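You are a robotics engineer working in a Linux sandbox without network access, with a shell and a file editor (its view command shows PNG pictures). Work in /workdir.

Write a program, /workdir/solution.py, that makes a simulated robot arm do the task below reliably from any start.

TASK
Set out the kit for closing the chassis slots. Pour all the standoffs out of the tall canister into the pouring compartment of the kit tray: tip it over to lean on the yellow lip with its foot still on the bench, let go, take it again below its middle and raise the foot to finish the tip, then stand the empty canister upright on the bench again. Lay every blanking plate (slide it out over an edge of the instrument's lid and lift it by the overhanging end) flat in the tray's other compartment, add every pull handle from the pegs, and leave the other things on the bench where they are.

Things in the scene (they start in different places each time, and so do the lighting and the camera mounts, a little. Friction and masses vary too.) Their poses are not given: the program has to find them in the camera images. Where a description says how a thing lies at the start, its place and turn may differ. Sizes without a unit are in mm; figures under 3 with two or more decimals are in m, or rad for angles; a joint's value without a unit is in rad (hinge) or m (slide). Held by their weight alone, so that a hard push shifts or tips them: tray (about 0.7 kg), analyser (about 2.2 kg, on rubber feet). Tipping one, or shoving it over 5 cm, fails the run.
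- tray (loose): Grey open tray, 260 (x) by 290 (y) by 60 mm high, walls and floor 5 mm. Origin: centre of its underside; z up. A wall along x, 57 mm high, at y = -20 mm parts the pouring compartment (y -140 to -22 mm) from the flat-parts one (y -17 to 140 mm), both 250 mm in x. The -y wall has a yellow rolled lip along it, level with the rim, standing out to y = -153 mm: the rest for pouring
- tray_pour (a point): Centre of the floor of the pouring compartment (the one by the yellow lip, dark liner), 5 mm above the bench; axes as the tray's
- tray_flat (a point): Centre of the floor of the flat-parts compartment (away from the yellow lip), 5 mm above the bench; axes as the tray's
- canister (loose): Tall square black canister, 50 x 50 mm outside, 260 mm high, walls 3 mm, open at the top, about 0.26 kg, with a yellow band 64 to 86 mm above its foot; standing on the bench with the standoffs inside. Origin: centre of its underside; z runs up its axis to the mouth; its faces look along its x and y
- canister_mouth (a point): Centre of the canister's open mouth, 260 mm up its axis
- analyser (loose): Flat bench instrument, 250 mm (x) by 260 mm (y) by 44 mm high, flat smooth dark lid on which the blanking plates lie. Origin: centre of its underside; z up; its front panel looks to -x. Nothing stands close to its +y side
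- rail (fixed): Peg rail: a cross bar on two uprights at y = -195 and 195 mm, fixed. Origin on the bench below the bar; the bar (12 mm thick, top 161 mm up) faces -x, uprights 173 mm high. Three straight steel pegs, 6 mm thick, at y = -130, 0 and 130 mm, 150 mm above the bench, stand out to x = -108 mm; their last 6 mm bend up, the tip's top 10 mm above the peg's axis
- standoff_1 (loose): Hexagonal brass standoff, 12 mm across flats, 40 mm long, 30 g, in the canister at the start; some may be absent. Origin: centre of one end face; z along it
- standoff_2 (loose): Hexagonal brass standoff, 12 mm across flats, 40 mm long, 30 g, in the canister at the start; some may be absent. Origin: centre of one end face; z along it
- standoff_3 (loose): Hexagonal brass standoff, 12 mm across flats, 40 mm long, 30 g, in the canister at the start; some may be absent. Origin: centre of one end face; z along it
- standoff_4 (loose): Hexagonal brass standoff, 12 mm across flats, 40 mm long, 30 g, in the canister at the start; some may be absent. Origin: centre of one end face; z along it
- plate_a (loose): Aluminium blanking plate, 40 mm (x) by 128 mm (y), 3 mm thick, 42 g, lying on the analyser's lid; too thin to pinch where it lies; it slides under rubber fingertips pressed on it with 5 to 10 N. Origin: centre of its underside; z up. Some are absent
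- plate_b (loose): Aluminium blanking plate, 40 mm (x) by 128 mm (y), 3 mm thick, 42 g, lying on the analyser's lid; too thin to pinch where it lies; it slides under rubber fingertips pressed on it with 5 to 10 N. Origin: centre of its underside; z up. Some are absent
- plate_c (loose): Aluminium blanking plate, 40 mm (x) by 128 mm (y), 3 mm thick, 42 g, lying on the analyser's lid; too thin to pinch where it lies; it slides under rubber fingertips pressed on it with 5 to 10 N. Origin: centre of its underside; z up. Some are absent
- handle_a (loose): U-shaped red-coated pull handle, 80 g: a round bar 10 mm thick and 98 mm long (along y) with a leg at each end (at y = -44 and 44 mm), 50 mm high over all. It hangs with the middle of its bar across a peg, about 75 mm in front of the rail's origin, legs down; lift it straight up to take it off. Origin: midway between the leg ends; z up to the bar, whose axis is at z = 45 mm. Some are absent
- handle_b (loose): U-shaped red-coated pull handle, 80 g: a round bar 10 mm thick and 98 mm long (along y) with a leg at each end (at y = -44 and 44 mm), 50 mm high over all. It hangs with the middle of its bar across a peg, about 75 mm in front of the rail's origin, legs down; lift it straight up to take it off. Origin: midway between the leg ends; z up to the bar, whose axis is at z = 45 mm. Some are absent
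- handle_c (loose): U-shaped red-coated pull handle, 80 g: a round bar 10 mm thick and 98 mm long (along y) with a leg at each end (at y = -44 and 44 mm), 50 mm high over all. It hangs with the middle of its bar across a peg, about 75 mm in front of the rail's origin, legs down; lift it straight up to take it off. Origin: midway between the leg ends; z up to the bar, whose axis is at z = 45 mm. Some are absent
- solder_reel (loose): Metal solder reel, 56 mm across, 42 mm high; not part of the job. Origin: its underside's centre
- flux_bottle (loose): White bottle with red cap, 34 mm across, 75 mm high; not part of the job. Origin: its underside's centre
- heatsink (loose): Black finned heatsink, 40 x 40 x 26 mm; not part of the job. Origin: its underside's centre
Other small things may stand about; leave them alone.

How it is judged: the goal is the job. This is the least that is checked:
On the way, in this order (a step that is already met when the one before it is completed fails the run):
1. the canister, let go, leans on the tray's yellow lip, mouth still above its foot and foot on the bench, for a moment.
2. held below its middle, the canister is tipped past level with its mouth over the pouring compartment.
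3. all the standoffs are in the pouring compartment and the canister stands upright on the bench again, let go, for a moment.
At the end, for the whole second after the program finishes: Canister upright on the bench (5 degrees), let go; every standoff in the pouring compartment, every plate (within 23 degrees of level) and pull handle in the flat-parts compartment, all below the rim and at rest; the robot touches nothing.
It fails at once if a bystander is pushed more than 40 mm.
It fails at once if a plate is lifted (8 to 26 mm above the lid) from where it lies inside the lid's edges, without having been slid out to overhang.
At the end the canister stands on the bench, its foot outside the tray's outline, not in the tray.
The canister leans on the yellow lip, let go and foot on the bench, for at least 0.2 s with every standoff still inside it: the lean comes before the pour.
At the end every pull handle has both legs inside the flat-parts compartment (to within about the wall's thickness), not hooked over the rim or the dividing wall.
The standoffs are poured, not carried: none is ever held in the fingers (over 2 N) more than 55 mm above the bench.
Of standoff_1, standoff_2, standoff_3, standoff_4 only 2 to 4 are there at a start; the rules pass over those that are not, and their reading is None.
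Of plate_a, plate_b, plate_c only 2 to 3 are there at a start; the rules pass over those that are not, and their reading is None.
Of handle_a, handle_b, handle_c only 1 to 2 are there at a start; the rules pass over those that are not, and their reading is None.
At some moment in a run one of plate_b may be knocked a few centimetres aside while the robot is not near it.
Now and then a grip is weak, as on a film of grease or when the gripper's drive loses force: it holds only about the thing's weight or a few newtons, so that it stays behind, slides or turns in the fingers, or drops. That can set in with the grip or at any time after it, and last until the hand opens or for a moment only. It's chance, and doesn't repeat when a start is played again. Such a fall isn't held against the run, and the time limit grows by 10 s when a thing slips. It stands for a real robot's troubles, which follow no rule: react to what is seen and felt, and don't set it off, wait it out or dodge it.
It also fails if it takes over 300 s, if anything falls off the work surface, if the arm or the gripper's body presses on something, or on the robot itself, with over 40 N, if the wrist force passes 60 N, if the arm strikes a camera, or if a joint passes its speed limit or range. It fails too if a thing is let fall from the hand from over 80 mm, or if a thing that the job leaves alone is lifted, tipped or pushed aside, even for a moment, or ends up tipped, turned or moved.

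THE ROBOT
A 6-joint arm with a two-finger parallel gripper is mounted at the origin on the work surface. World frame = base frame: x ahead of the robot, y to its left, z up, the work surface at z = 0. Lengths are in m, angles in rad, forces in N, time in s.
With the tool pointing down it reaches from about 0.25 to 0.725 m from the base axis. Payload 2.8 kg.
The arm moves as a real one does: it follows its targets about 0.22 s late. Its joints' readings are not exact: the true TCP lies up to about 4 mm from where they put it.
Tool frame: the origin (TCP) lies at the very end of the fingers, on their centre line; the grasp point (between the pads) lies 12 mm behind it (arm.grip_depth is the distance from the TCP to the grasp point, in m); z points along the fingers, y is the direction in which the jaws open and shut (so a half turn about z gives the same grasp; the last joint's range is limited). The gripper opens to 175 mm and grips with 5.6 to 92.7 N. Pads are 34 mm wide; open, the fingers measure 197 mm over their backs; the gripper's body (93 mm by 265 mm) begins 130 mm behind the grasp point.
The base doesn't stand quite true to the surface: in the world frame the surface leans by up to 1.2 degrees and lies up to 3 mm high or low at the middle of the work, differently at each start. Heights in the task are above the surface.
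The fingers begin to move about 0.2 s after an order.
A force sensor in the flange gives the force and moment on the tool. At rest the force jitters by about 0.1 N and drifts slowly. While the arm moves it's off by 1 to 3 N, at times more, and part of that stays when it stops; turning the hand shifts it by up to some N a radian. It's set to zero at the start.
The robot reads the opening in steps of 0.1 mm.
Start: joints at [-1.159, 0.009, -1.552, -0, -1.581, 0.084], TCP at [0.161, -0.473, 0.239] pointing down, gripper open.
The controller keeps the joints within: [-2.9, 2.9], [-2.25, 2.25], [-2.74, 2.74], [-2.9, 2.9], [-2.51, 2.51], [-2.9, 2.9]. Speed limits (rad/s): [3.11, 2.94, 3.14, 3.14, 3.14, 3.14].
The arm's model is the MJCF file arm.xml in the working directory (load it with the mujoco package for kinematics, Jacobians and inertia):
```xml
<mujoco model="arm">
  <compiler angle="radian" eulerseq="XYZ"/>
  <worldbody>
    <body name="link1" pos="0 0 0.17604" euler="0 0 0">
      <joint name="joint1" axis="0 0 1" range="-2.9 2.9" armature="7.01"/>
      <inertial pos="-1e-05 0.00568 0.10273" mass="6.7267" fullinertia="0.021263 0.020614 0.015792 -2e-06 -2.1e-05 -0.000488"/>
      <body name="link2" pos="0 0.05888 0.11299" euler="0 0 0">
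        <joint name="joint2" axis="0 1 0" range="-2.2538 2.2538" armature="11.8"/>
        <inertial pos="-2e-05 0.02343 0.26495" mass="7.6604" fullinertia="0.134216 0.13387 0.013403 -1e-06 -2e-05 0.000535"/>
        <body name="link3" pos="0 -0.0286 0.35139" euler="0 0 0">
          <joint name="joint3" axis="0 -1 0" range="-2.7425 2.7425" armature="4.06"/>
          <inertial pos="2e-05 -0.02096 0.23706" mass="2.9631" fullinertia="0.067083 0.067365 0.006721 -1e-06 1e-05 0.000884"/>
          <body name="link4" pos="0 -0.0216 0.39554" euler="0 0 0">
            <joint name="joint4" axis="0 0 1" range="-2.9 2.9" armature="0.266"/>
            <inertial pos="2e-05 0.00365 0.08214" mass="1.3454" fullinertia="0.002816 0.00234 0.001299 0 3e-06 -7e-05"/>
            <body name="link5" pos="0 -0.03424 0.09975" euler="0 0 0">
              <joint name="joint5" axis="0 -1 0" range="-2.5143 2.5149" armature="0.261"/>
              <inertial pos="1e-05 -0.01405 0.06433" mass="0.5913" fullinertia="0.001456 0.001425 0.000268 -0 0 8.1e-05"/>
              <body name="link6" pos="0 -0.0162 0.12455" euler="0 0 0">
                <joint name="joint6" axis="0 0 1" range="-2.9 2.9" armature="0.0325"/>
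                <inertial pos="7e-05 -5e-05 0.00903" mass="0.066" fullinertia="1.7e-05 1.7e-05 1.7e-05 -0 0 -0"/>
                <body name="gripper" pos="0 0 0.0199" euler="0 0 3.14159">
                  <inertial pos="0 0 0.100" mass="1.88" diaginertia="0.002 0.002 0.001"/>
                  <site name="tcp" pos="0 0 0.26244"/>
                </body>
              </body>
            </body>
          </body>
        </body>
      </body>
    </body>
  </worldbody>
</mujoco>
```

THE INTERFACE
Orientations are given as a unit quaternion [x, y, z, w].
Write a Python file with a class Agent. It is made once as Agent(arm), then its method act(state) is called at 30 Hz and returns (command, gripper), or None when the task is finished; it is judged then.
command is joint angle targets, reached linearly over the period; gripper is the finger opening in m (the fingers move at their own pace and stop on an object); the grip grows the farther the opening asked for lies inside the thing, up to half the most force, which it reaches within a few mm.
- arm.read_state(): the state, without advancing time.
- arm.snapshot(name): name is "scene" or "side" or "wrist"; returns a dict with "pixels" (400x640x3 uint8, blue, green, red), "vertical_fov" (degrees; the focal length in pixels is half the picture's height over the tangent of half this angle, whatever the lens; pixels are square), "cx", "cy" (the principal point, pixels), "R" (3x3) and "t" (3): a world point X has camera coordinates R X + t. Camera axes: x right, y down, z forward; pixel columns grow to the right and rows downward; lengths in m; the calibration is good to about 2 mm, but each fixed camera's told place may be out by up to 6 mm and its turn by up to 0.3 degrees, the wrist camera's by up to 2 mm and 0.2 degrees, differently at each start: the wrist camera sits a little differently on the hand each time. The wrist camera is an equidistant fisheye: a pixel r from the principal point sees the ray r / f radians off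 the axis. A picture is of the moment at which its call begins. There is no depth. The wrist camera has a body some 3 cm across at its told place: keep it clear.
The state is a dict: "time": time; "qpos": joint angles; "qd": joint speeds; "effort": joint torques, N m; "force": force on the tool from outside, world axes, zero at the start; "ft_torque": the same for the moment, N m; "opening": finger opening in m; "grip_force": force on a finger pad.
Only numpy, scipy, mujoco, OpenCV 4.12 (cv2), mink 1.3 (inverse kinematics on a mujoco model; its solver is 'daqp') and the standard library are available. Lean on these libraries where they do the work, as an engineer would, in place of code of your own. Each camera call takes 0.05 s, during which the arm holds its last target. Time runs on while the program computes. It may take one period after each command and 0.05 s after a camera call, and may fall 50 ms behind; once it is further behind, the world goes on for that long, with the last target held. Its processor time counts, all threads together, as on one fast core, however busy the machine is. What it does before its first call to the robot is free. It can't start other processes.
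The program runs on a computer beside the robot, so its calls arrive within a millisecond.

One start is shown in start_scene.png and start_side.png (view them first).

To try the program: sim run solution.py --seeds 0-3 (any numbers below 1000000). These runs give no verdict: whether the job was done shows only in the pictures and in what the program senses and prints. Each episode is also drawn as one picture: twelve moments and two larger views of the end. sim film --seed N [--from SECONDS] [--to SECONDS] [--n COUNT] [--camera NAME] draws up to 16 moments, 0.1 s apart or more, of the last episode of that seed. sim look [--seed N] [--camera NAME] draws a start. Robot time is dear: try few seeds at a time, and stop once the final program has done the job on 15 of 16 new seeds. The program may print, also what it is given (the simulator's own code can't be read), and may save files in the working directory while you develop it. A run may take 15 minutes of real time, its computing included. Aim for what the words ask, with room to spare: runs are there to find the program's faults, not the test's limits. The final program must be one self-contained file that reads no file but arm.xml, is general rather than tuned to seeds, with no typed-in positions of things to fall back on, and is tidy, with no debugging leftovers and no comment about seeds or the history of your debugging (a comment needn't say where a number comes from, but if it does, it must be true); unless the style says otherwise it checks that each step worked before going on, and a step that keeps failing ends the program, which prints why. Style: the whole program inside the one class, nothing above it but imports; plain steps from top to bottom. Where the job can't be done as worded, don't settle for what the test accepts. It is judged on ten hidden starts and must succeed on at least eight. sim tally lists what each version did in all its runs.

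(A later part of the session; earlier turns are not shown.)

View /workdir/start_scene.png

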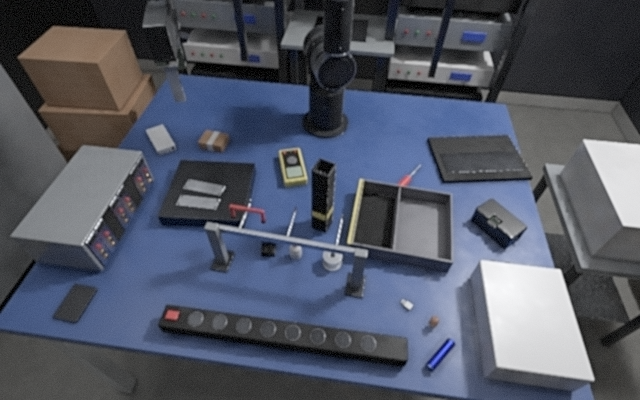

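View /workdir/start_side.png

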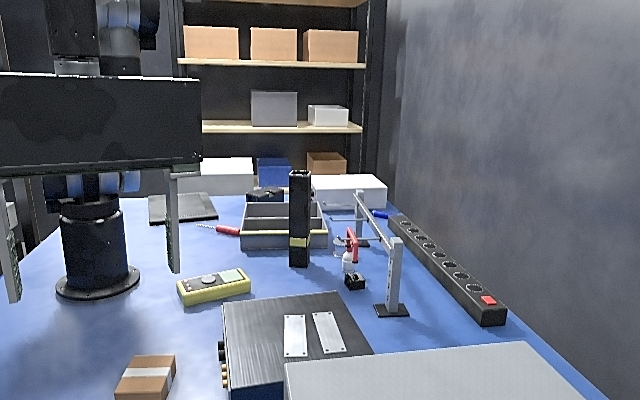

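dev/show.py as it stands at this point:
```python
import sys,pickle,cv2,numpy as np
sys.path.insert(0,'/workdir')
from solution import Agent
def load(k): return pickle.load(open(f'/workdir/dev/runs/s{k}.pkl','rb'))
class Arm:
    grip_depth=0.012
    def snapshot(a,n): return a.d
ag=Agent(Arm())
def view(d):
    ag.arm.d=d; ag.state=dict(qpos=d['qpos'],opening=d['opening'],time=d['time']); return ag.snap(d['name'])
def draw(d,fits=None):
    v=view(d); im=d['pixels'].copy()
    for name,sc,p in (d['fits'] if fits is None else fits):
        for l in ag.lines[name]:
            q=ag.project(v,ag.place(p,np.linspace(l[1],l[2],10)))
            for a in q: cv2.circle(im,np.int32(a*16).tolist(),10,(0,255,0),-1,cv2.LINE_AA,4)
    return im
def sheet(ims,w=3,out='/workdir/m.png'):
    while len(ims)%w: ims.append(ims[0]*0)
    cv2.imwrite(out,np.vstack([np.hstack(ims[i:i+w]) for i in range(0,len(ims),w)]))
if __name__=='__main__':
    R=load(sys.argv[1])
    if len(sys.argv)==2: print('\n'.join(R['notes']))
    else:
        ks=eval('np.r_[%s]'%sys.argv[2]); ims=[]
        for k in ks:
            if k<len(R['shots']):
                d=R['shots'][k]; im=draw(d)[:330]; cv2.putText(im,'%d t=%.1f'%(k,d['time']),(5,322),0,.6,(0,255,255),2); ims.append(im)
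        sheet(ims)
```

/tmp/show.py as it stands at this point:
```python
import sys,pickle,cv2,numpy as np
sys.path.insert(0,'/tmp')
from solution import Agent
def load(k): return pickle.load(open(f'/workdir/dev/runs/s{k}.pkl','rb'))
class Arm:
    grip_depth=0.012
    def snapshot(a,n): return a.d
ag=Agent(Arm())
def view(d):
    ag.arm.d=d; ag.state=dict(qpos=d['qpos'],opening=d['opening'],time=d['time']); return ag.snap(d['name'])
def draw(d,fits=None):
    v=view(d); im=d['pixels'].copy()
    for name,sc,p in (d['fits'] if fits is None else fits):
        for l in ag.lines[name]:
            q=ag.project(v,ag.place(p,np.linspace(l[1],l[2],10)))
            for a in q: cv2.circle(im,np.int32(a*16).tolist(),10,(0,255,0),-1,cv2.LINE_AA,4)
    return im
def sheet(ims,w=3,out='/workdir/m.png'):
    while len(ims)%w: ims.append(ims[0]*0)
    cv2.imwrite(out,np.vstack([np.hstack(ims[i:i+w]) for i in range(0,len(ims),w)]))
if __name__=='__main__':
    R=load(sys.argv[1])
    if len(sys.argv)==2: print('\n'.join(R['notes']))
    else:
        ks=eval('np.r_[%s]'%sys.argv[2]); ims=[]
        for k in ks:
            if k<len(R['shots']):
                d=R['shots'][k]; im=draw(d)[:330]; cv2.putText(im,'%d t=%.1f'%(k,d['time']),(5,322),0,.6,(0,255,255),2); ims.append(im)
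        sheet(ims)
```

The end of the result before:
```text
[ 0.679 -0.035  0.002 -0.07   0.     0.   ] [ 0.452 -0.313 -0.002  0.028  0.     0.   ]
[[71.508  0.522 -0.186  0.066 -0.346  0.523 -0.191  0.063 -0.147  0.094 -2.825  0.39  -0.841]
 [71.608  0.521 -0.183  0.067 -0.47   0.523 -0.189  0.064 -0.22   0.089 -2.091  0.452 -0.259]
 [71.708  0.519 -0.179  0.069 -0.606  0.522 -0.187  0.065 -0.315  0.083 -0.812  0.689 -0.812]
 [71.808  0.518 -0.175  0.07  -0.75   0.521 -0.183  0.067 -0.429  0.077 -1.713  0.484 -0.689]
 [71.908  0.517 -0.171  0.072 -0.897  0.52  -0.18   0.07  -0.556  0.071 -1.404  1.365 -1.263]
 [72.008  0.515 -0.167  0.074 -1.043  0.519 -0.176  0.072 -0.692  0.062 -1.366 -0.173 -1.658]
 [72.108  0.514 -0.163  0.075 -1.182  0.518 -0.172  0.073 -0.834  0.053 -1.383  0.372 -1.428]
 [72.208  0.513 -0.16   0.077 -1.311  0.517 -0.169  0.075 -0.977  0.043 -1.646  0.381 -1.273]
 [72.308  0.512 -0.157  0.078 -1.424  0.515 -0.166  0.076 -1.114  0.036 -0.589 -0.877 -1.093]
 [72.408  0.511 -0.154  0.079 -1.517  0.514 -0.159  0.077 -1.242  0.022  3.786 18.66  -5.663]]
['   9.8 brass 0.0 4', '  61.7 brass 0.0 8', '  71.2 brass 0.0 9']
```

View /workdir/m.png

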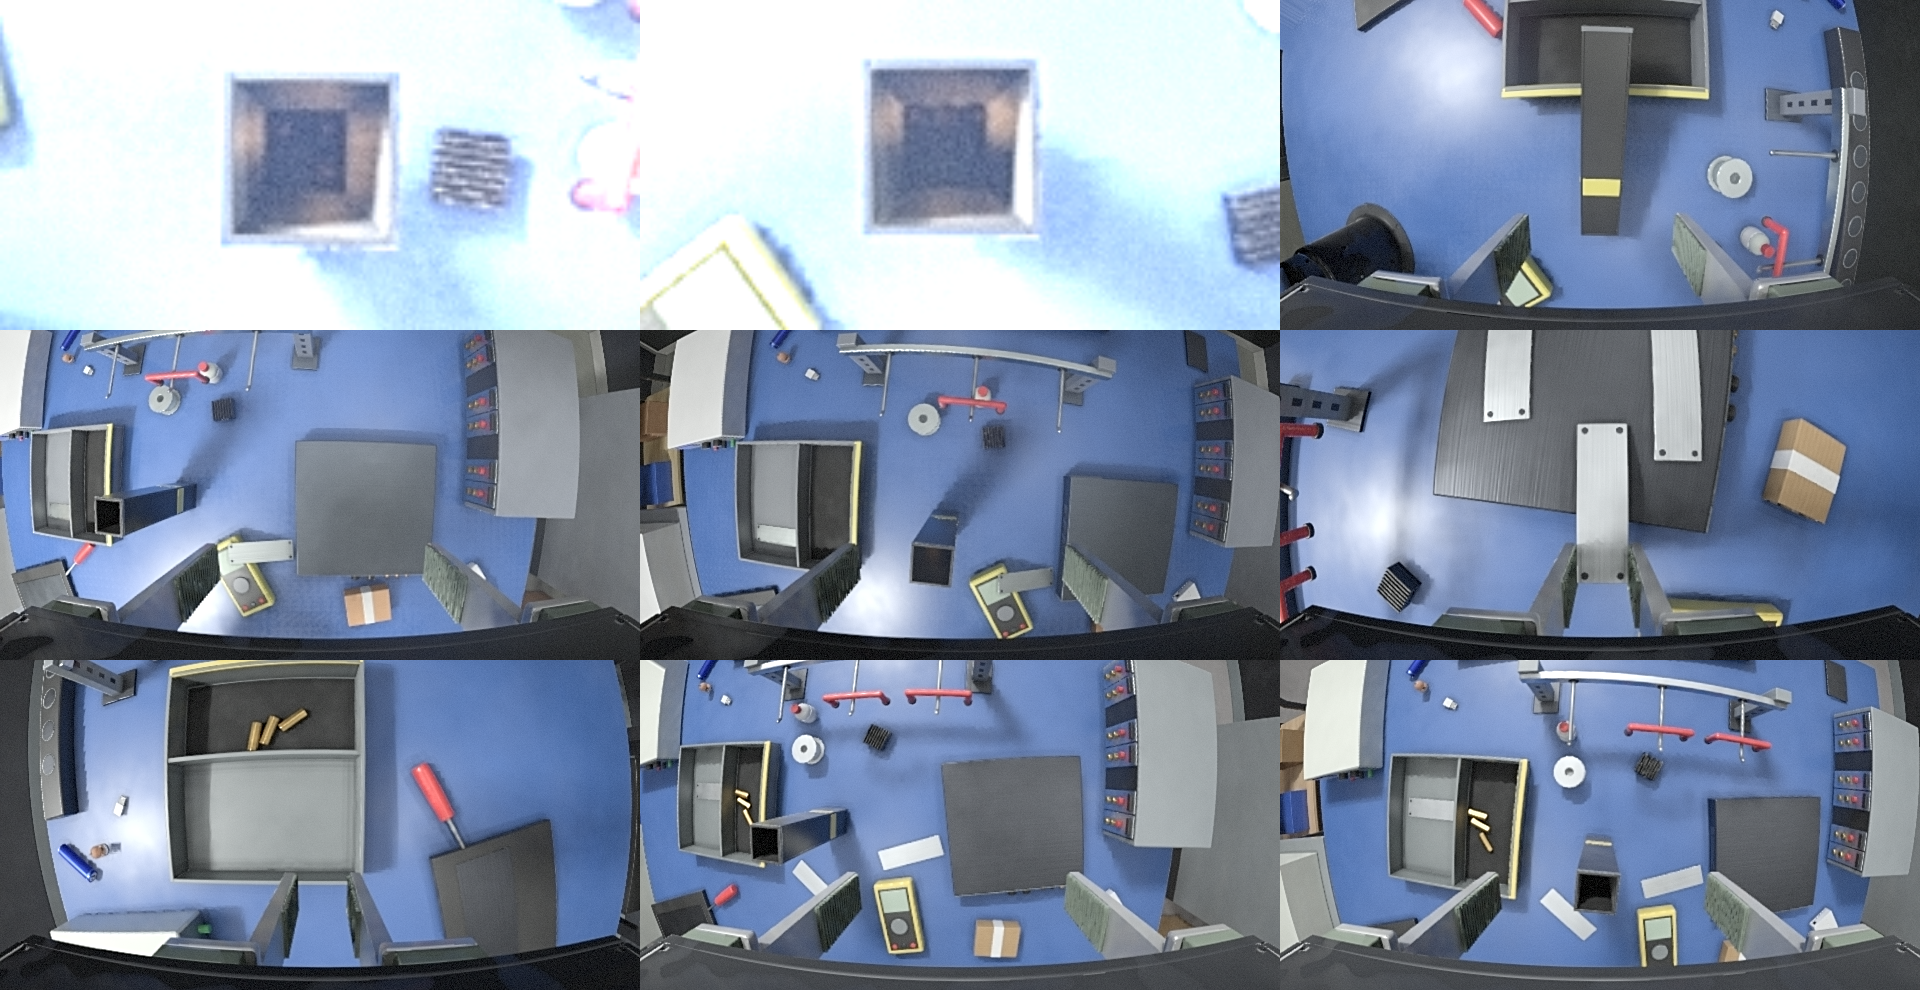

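```bash
cd /workdir; cat > dev/t5.py <<'E'
import sys; sys.path.insert(0,'/workdir/dev')
from show import *
for k in sys.argv[1:]:
    R=load(k); o=[]
    for d in R['shots']:
        m=[f for f in d['fits'] if f[0]=='mouth']
        if m:
            v=view(d); x,y=np.meshgrid(*[np.arange(-.019,.0191,.001)]*2); P=ag.place(m[0][2],np.c_[x.ravel(),y.ravel(),x.ravel()*0+.26])
            b,g,r=cv2.remap(cv2.GaussianBlur(v.image,(0,0),1),ag.project(v,P[None]),None,1)[0].T
            o.append('[t%.0f rb %.0f/%.0f rg %.1f/%.1f]'%(d['time'],*np.percentile(r-b,[95,10]),*np.percentile(r-g,[95,10])))
    L=R['log']; held=(L[:,19]<L[:,17]-.005); st=np.array([i>12 and held[i-12:i+8].all() and np.ptp(L[i-12:i+8,17])<.002 and np.ptp(L[i-12:i+8,19])==0 for i in range(len(L))])
    print(k,*o,'weak',np.unique(np.round(L[st&(L[:,18]<38),0])))
E
OMP_NUM_THREADS=1 python dev/t5.py 1 2 3 4 6 7 8 9 11 12
```

```text
1 [t10 rb 2/-23 rg 4.9/-6.5] [t19 rb 5/-21 rg 6.2/-6.0] [t62 rb 4/-20 rg 5.0/-6.1] [t71 rb -0/-21 rg 3.5/-6.5] weak [13. 14. 15. 16. 40. 41. 42. 43. 44. 45. 46. 47.]
2 [t9 rb 33/0 rg 13.5/-0.1] [t52 rb 1/-0 rg 0.6/-0.3] [t61 rb 0/-0 rg 0.4/-0.3] weak []
3 [t10 rb 22/0 rg 8.5/-0.4] [t52 rb 1/-0 rg 0.4/-0.6] [t62 rb 0/-0 rg 0.2/-0.6] weak [13. 19. 20. 21. 22.]
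4 [t9 rb 16/-9 rg 7.1/-2.4] [t51 rb -8/-15 rg -2.9/-5.4] [t61 rb -6/-12 rg -2.6/-4.4] weak [31. 54.]
6 [t9 rb 37/10 rg 12.5/3.5] [t52 rb 75/-42 rg 11.8/-13.8] [t79 rb 0/-1 rg -0.0/-0.9] [t89 rb 0/-1 rg 0.0/-1.0] weak [46. 47. 48. 49.]
7 [t10 rb 33/3 rg 11.2/0.8] [t20 rb 39/8 rg 14.7/3.2] [t62 rb 2/-1 rg 0.5/-0.8] [t72 rb 1/-1 rg 0.4/-0.8] weak [15. 16. 17. 87. 88. 89. 90. 91. 92. 93. 94. 95. 96.]
8 [t10 rb 28/7 rg 10.4/3.0] [t53 rb 1/-0 rg 0.5/-0.4] [t62 rb 1/-0 rg 0.6/-0.5] weak []
9 [t10 rb 22/-10 rg 9.9/-1.5] [t54 rb -19/-25 rg -5.5/-7.8] [t65 rb -6/-19 rg -0.1/-5.2] weak [ 83. 105.]
11 [t10 rb 30/3 rg 11.1/1.2] [t51 rb 1/-1 rg 0.4/-0.7] [t61 rb 1/-1 rg 0.4/-0.8] weak [32. 76.]
12 [t9 rb 37/8 rg 15.4/3.8] [t52 rb 0/-1 rg 0.5/-0.7] [t61 rb 0/-1 rg 0.3/-0.8] weak []
```

```bash
cd /workdir; python - <<'E'
import pickle,numpy as np
np.set_printoptions(precision=1,suppress=True,linewidth=250)
for k,ts in ((3,[13]),(4,[31,54]),(9,[83,105]),(11,[32,76])):
    R=pickle.load(open(f'dev/runs/s{k}.pkl','rb')); L=R['log']
    for t in ts:
        S=L[(L[:,0]>t-1.2)&(L[:,0]<t+1.2)]; i=np.flatnonzero((S[:,18]<38)); 
        print(k,t,[n.split('>')[1] for n in R['notes'] if '>' in n and float(n.split()[0])<t][-1]); print(S[::2,18]); print(S[::2,17]*1e3); print(S[::2,13])
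    print([n[:140] for n in R['notes'] if 'held plate' in n])
E
```

```text
3 13  shift_canister
[ 0.   0.   0.   0.   0.   0.   0.   0.   0.   0.   0.   0.   0.   0.   0.   0.  46.3 46.2 46.2 37.3 30.7 30.3 30.3 30.3 46.3 46.3 46.3 46.4 46.3 46.4 46.3 46.3 46.3 46.3 46.3 46.3]
[70.1 70.1 70.1 70.1 70.1 70.1 70.1 70.1 70.1 70.1 70.1 70.1 70.1 70.1 70.1 61.4 49.9 49.9 49.9 49.9 49.9 49.9 49.9 49.9 49.9 49.9 49.9 49.9 49.9 49.9 49.9 49.9 49.9 49.9 49.9 49.9]
[-2.6 -1.8 -1.8 -1.7 -1.  -1.5 -1.  -1.2 -1.1 -1.4 -1.  -1.  -1.3 -1.4 -1.  -1.3  1.6 -1.3 -1.1 -0.6 -0.4 -4.3 -4.  -3.9 -4.6 -4.6 -4.9 -5.  -4.7 -5.  -4.1 -4.8 -4.8 -4.4 -4.6 -4.6]
[]
4 31  pour
[46.3 46.3 46.3 46.3 46.3 46.3 46.3 46.3 46.2 46.3 46.3 46.4 46.3 35.6 46.4 46.4 46.4 46.3 46.3 46.4 46.3 46.3 46.3 46.3 46.3 46.4 46.3 46.3 46.4 46.4 46.4 46.4 46.4 46.3 46.4 46.4]
[49.9 49.9 49.9 49.9 49.9 49.9 49.9 49.9 49.9 49.9 49.9 49.9 49.9 49.9 49.9 49.9 49.9 49.9 49.9 49.9 49.9 49.9 49.9 49.9 49.9 49.9 49.9 49.9 49.9 49.9 49.9 49.9 49.9 49.9 49.9 49.9]
[-5.2 -4.4 -4.9 -4.6 -4.9 -5.2 -5.8 -6.3 -5.5 -6.3 -4.9 -4.9 -5.2 -5.4 -6.6 -4.6 -5.5 -6.  -5.6 -5.9 -5.2 -5.5 -4.8 -5.4 -5.8 -6.  -5.7 -5.6 -5.7 -6.2 -6.  -6.4 -6.4 -6.4 -6.2 -6.5]
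4 54  shift_canister
[ 0.   0.   0.   0.   0.   0.   0.   0.   0.   0.   0.   0.   0.  46.5 46.3 46.3 23.7 20.9 20.7 20.7 20.7 46.3 46.3 46.3 46.4 46.3 46.3 46.3 46.4 46.4 46.3 46.3 46.4 46.3 46.3 46.3]
[70.1 70.1 70.1 70.1 70.1 70.1 70.1 70.1 70.1 70.1 70.1 70.1 61.4 49.9 49.9 49.9 49.9 49.9 49.9 49.9 49.9 49.9 49.9 49.9 49.9 49.9 49.9 49.9 49.9 49.9 49.9 49.9 49.9 49.9 49.9 49.9]
[-0.1  0.  -0.2  0.2  0.2 -0.1 -0.1  0.3 -0.2  0.1  0.7  0.1  0.7  0.8  0.6  0.8  0.8  0.7 -1.7 -2.  -2.  -3.2 -2.5 -2.8 -2.8 -3.1 -3.2 -3.  -1.9 -2.8 -2.7 -2.2 -2.3 -2.8 -2.7 -3. ]
['  76.3   fit held plate [11] 0.75 [ 0.4924 -0.2011  0.0755 -0.011  -0.0085  0.    ] d [ 0  0 -2 -6 -8  0]', '  79.3   fit held plate [12] 0.71 [ 0.4619  0.3653  0.2078 -0.1377 -0.0172  0.    ] d [ 1 -2  0 -1 -9  0]', ' 100.9   fit held plate [17] 0.76 [ 0.4304 -0.1985  0.0753 -0.0508  0.0049  0.    ] d [ 0  0 -2 -7  5  0]', ' 103.9   fit held plate [18] 0.59 [ 0.5101  0.3589  0.2062 -0.1305  0.0426  0.    ] d [ 1 -2 -1  2 38  0]']
9 83  put_plate
[46.3 46.3 46.3 46.3 46.3 46.3 46.3 46.3 46.3 46.3 46.3 46.3 46.3 46.3 46.3 46.3 46.3 46.3 46.3 46.3 46.3 46.3 46.3 46.3 34.7  3.8 46.3 46.4 46.3 46.3 46.3 46.3 46.3]
[39.2 39.2 39.2 39.2 39.2 39.2 39.2 39.2 39.2 39.2 39.2 39.2 39.2 39.2 39.2 39.2 39.2 39.2 39.2 39.2 39.2 39.2 39.2 39.2 39.3 39.9 39.1 39.1 39.1 39.1 39.1 39.1 39.1]
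[-0.4  0.1 -0.8 -0.8 -1.  -1.1 -0.9 -1.8 -0.1 -0.4 -0.4  0.3 -0.7  0.3 -2.3 -0.6 -1.8 -0.4  0.3 -1.9  0.4  0.  -0.3 -0.9 -1.7 -0.5 -0.3 -0.5 -0.5 -0.4 -0.4 -0.9 -1.1]
9 105  pinch_plate
[ 0.   0.   0.   0.   0.   0.   0.   0.   0.   0.   0.  46.4 46.3 46.3 46.3 46.3 46.3 46.3 46.3 46.3 25.9  4.  46.3 46.4 46.3 46.4 46.4 46.3 46.4 46.3 46.4 46.3 46.3 46.3 46.4]
[53.9 53.9 53.9 53.9 53.9 53.9 53.9 53.9 53.9 53.9 45.5 39.2 39.2 39.2 39.2 39.2 39.2 39.2 39.2 39.2 39.5 39.9 39.2 39.2 39.2 39.2 39.2 39.2 39.2 39.2 39.2 39.2 39.2 39.2 39.2]
[-0.1 -0.   0.8 -0.5  0.1 -0.2 -0.2 -0.2  0.2  0.3 -0.1 -0.1 -0.2 -0.  -0.1  0.1  0.2 -2.3 -1.9 -1.9 -0.8 -0.7 -0.6 -1.3 -0.9 -1.4 -0.8 -1.2 -1.9 -3.4 -3.5 -4.2 -2.  -1.7 -0.9]
['  81.0   fit held plate [11] 0.77 [ 0.4813 -0.2236  0.0747 -0.0475 -0.0037  0.    ] d [ 0 -1  0  7 -4  0]', '  84.0   fit held plate [12] 0.38 [0.4184 0.3221 0.2047 0.0942 0.0451 0.    ] d [ 0  1 -4 11 49  0]', '  84.0   fit held plate [12] 0.48 [0.4179 0.3204 0.1979 0.0773 0.2032 0.    ] d [ 0 -1 -4 -6 53  0]', '  84.0   fit held plate [12] 0.44 [0.4181 0.3175 0.1941 0.0784 0.288  0.    ] d [   0   -8    7   -5 -162    0]', '  84.0   fit held plate [12] 0.18 [0.4152 0.3311 0.1778 0.0735 0.591  0.    ] d [  -2   -3    3  -10 -159    0]', '  84.0   fit held plate [12] 0.16 [0.4143 0.3407 0.1735 0.0745 0.8921 0.    ] d [  -2   -5    8   -9 -158    0]', '  84.0   fit held plate [12] 0.08 [0.4155 0.3604 0.1648 0.0934 1.2415 0.    ] d [   1    1    5   10 -109    0]', '  84.0   fit held plate [12] 0.09 [0.4145 0.3882 0.1624 0.0926 1.7127 0.    ] d [ 1 13  4  9 63  0]', ' 105.6   fit held plate [16] 0.67 [ 0.3388 -0.2071  0.0716 -0.042   0.0485  0.    ] d [ 0  1 -4  1 48  0]', ' 108.5   fit held plate [17] 0.50 [0.4651 0.3277 0.202  0.0736 0.0633 0.    ] d [ 0 -1 -3  1 15  0]', ' 132.2   fit held plate [21] 0.76 [ 0.3954 -0.2154  0.0752 -0.1569 -0.0031  0.    ] d [ 0  0  0  7 -3  0]', ' 135.3   fit held plate [22] 0.56 [ 0.5144  0.332   0.2096  0.079  -0.0194  0.    ]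 d [  0   0   1  -2 -16   0]']
11 32  pour
[46.3 46.3 46.3 46.3 46.3 46.3 46.3 46.3 46.3 46.3 46.3 46.3 46.3 46.3 46.3 46.3 46.3 46.3 46.3 46.3 46.3 46.3 46.3 29.4 46.4 46.3 46.3 46.3 46.3 46.3 46.3 46.3 46.3 46.3 46.3 46.3]
[49.9 49.9 49.9 49.9 49.9 49.9 49.9 49.9 49.9 49.9 49.9 49.9 49.9 49.9 49.9 49.9 49.9 49.9 49.9 49.9 49.9 49.9 49.9 49.9 49.9 49.9 49.9 49.9 49.9 49.9 49.9 49.9 49.9 49.9 49.9 49.9]
[ -6.8  -6.2  -6.8  -7.1  -8.   -6.6  -8.   -6.9  -7.5  -8.6  -8.2  -8.3  -7.7  -8.4  -8.   -8.   -8.4  -8.3  -8.7  -8.6  -8.7  -8.3  -8.9  -8.1 -11.1  -9.7  -9.6  -8.   -8.4  -8.   -8.7  -8.4  -8.9  -8.4  -8.8  -8.4]
11 76  pinch_plate
[ 0.  46.4 46.3 46.3 46.3 46.3 46.3 46.3 46.3 46.3 46.3 46.3 46.3 46.3 46.3 46.3  5.1 46.4 46.3 46.3 46.3 46.4 46.3 46.3 46.3 46.4 46.4 46.4 46.3 46.4 46.4 46.4 46.3 46.3 46.3]
[45.5 39.2 39.2 39.2 39.2 39.2 39.2 39.2 39.2 39.2 39.2 39.2 39.2 39.2 39.2 39.2 39.9 39.1 39.1 39.1 39.1 39.1 39.1 39.1 39.1 39.1 39.1 39.1 39.1 39.1 39.1 39.1 39.1 39.1 39.1]
[ 0.5  0.3  0.5  0.6  0.4  0.4  0.5 -1.1 -2.  -1.3 -0.9 -0.   0.5  0.3 -0.3  0.  -0.1 -0.6 -1.1 -1.5 -2.6 -1.  -0.8 -1.5 -1.7  0.6  0.9  2.7  0.9 -1.1  0.4 -0.3  0.  -0.3  0.8]
['  76.0   fit held plate [11] 0.73 [ 0.3842 -0.2076  0.0687 -0.0101 -0.0056  0.    ] d [ 0  0 -1  8 -6  0]', '  79.0   fit held plate [12] 0.71 [0.3698 0.3626 0.2034 0.1523 0.0432 0.    ] d [ 0  0 -4 -3 49  0]', ' 101.2   fit held plate [16] 0.74 [ 0.3357 -0.2051  0.0678 -0.1573 -0.0078  0.    ] d [ 0 -1 -2  7 -8  0]', ' 104.1   fit held plate [17] 0.61 [0.4191 0.3713 0.2073 0.1445 0.0293 0.    ] d [ 0 -1  0 -2 37  0]', ' 127.2   fit held plate [21] 0.75 [ 0.4633 -0.2135  0.0692 -0.2762 -0.0072  0.    ] d [ 0  0 -1  5 -7  0]', ' 130.6   fit held plate [22] 0.64 [ 0.4685  0.38    0.2095  0.1462 -0.0048  0.    ] d [ 0 -1  2  1  2  0]']
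```

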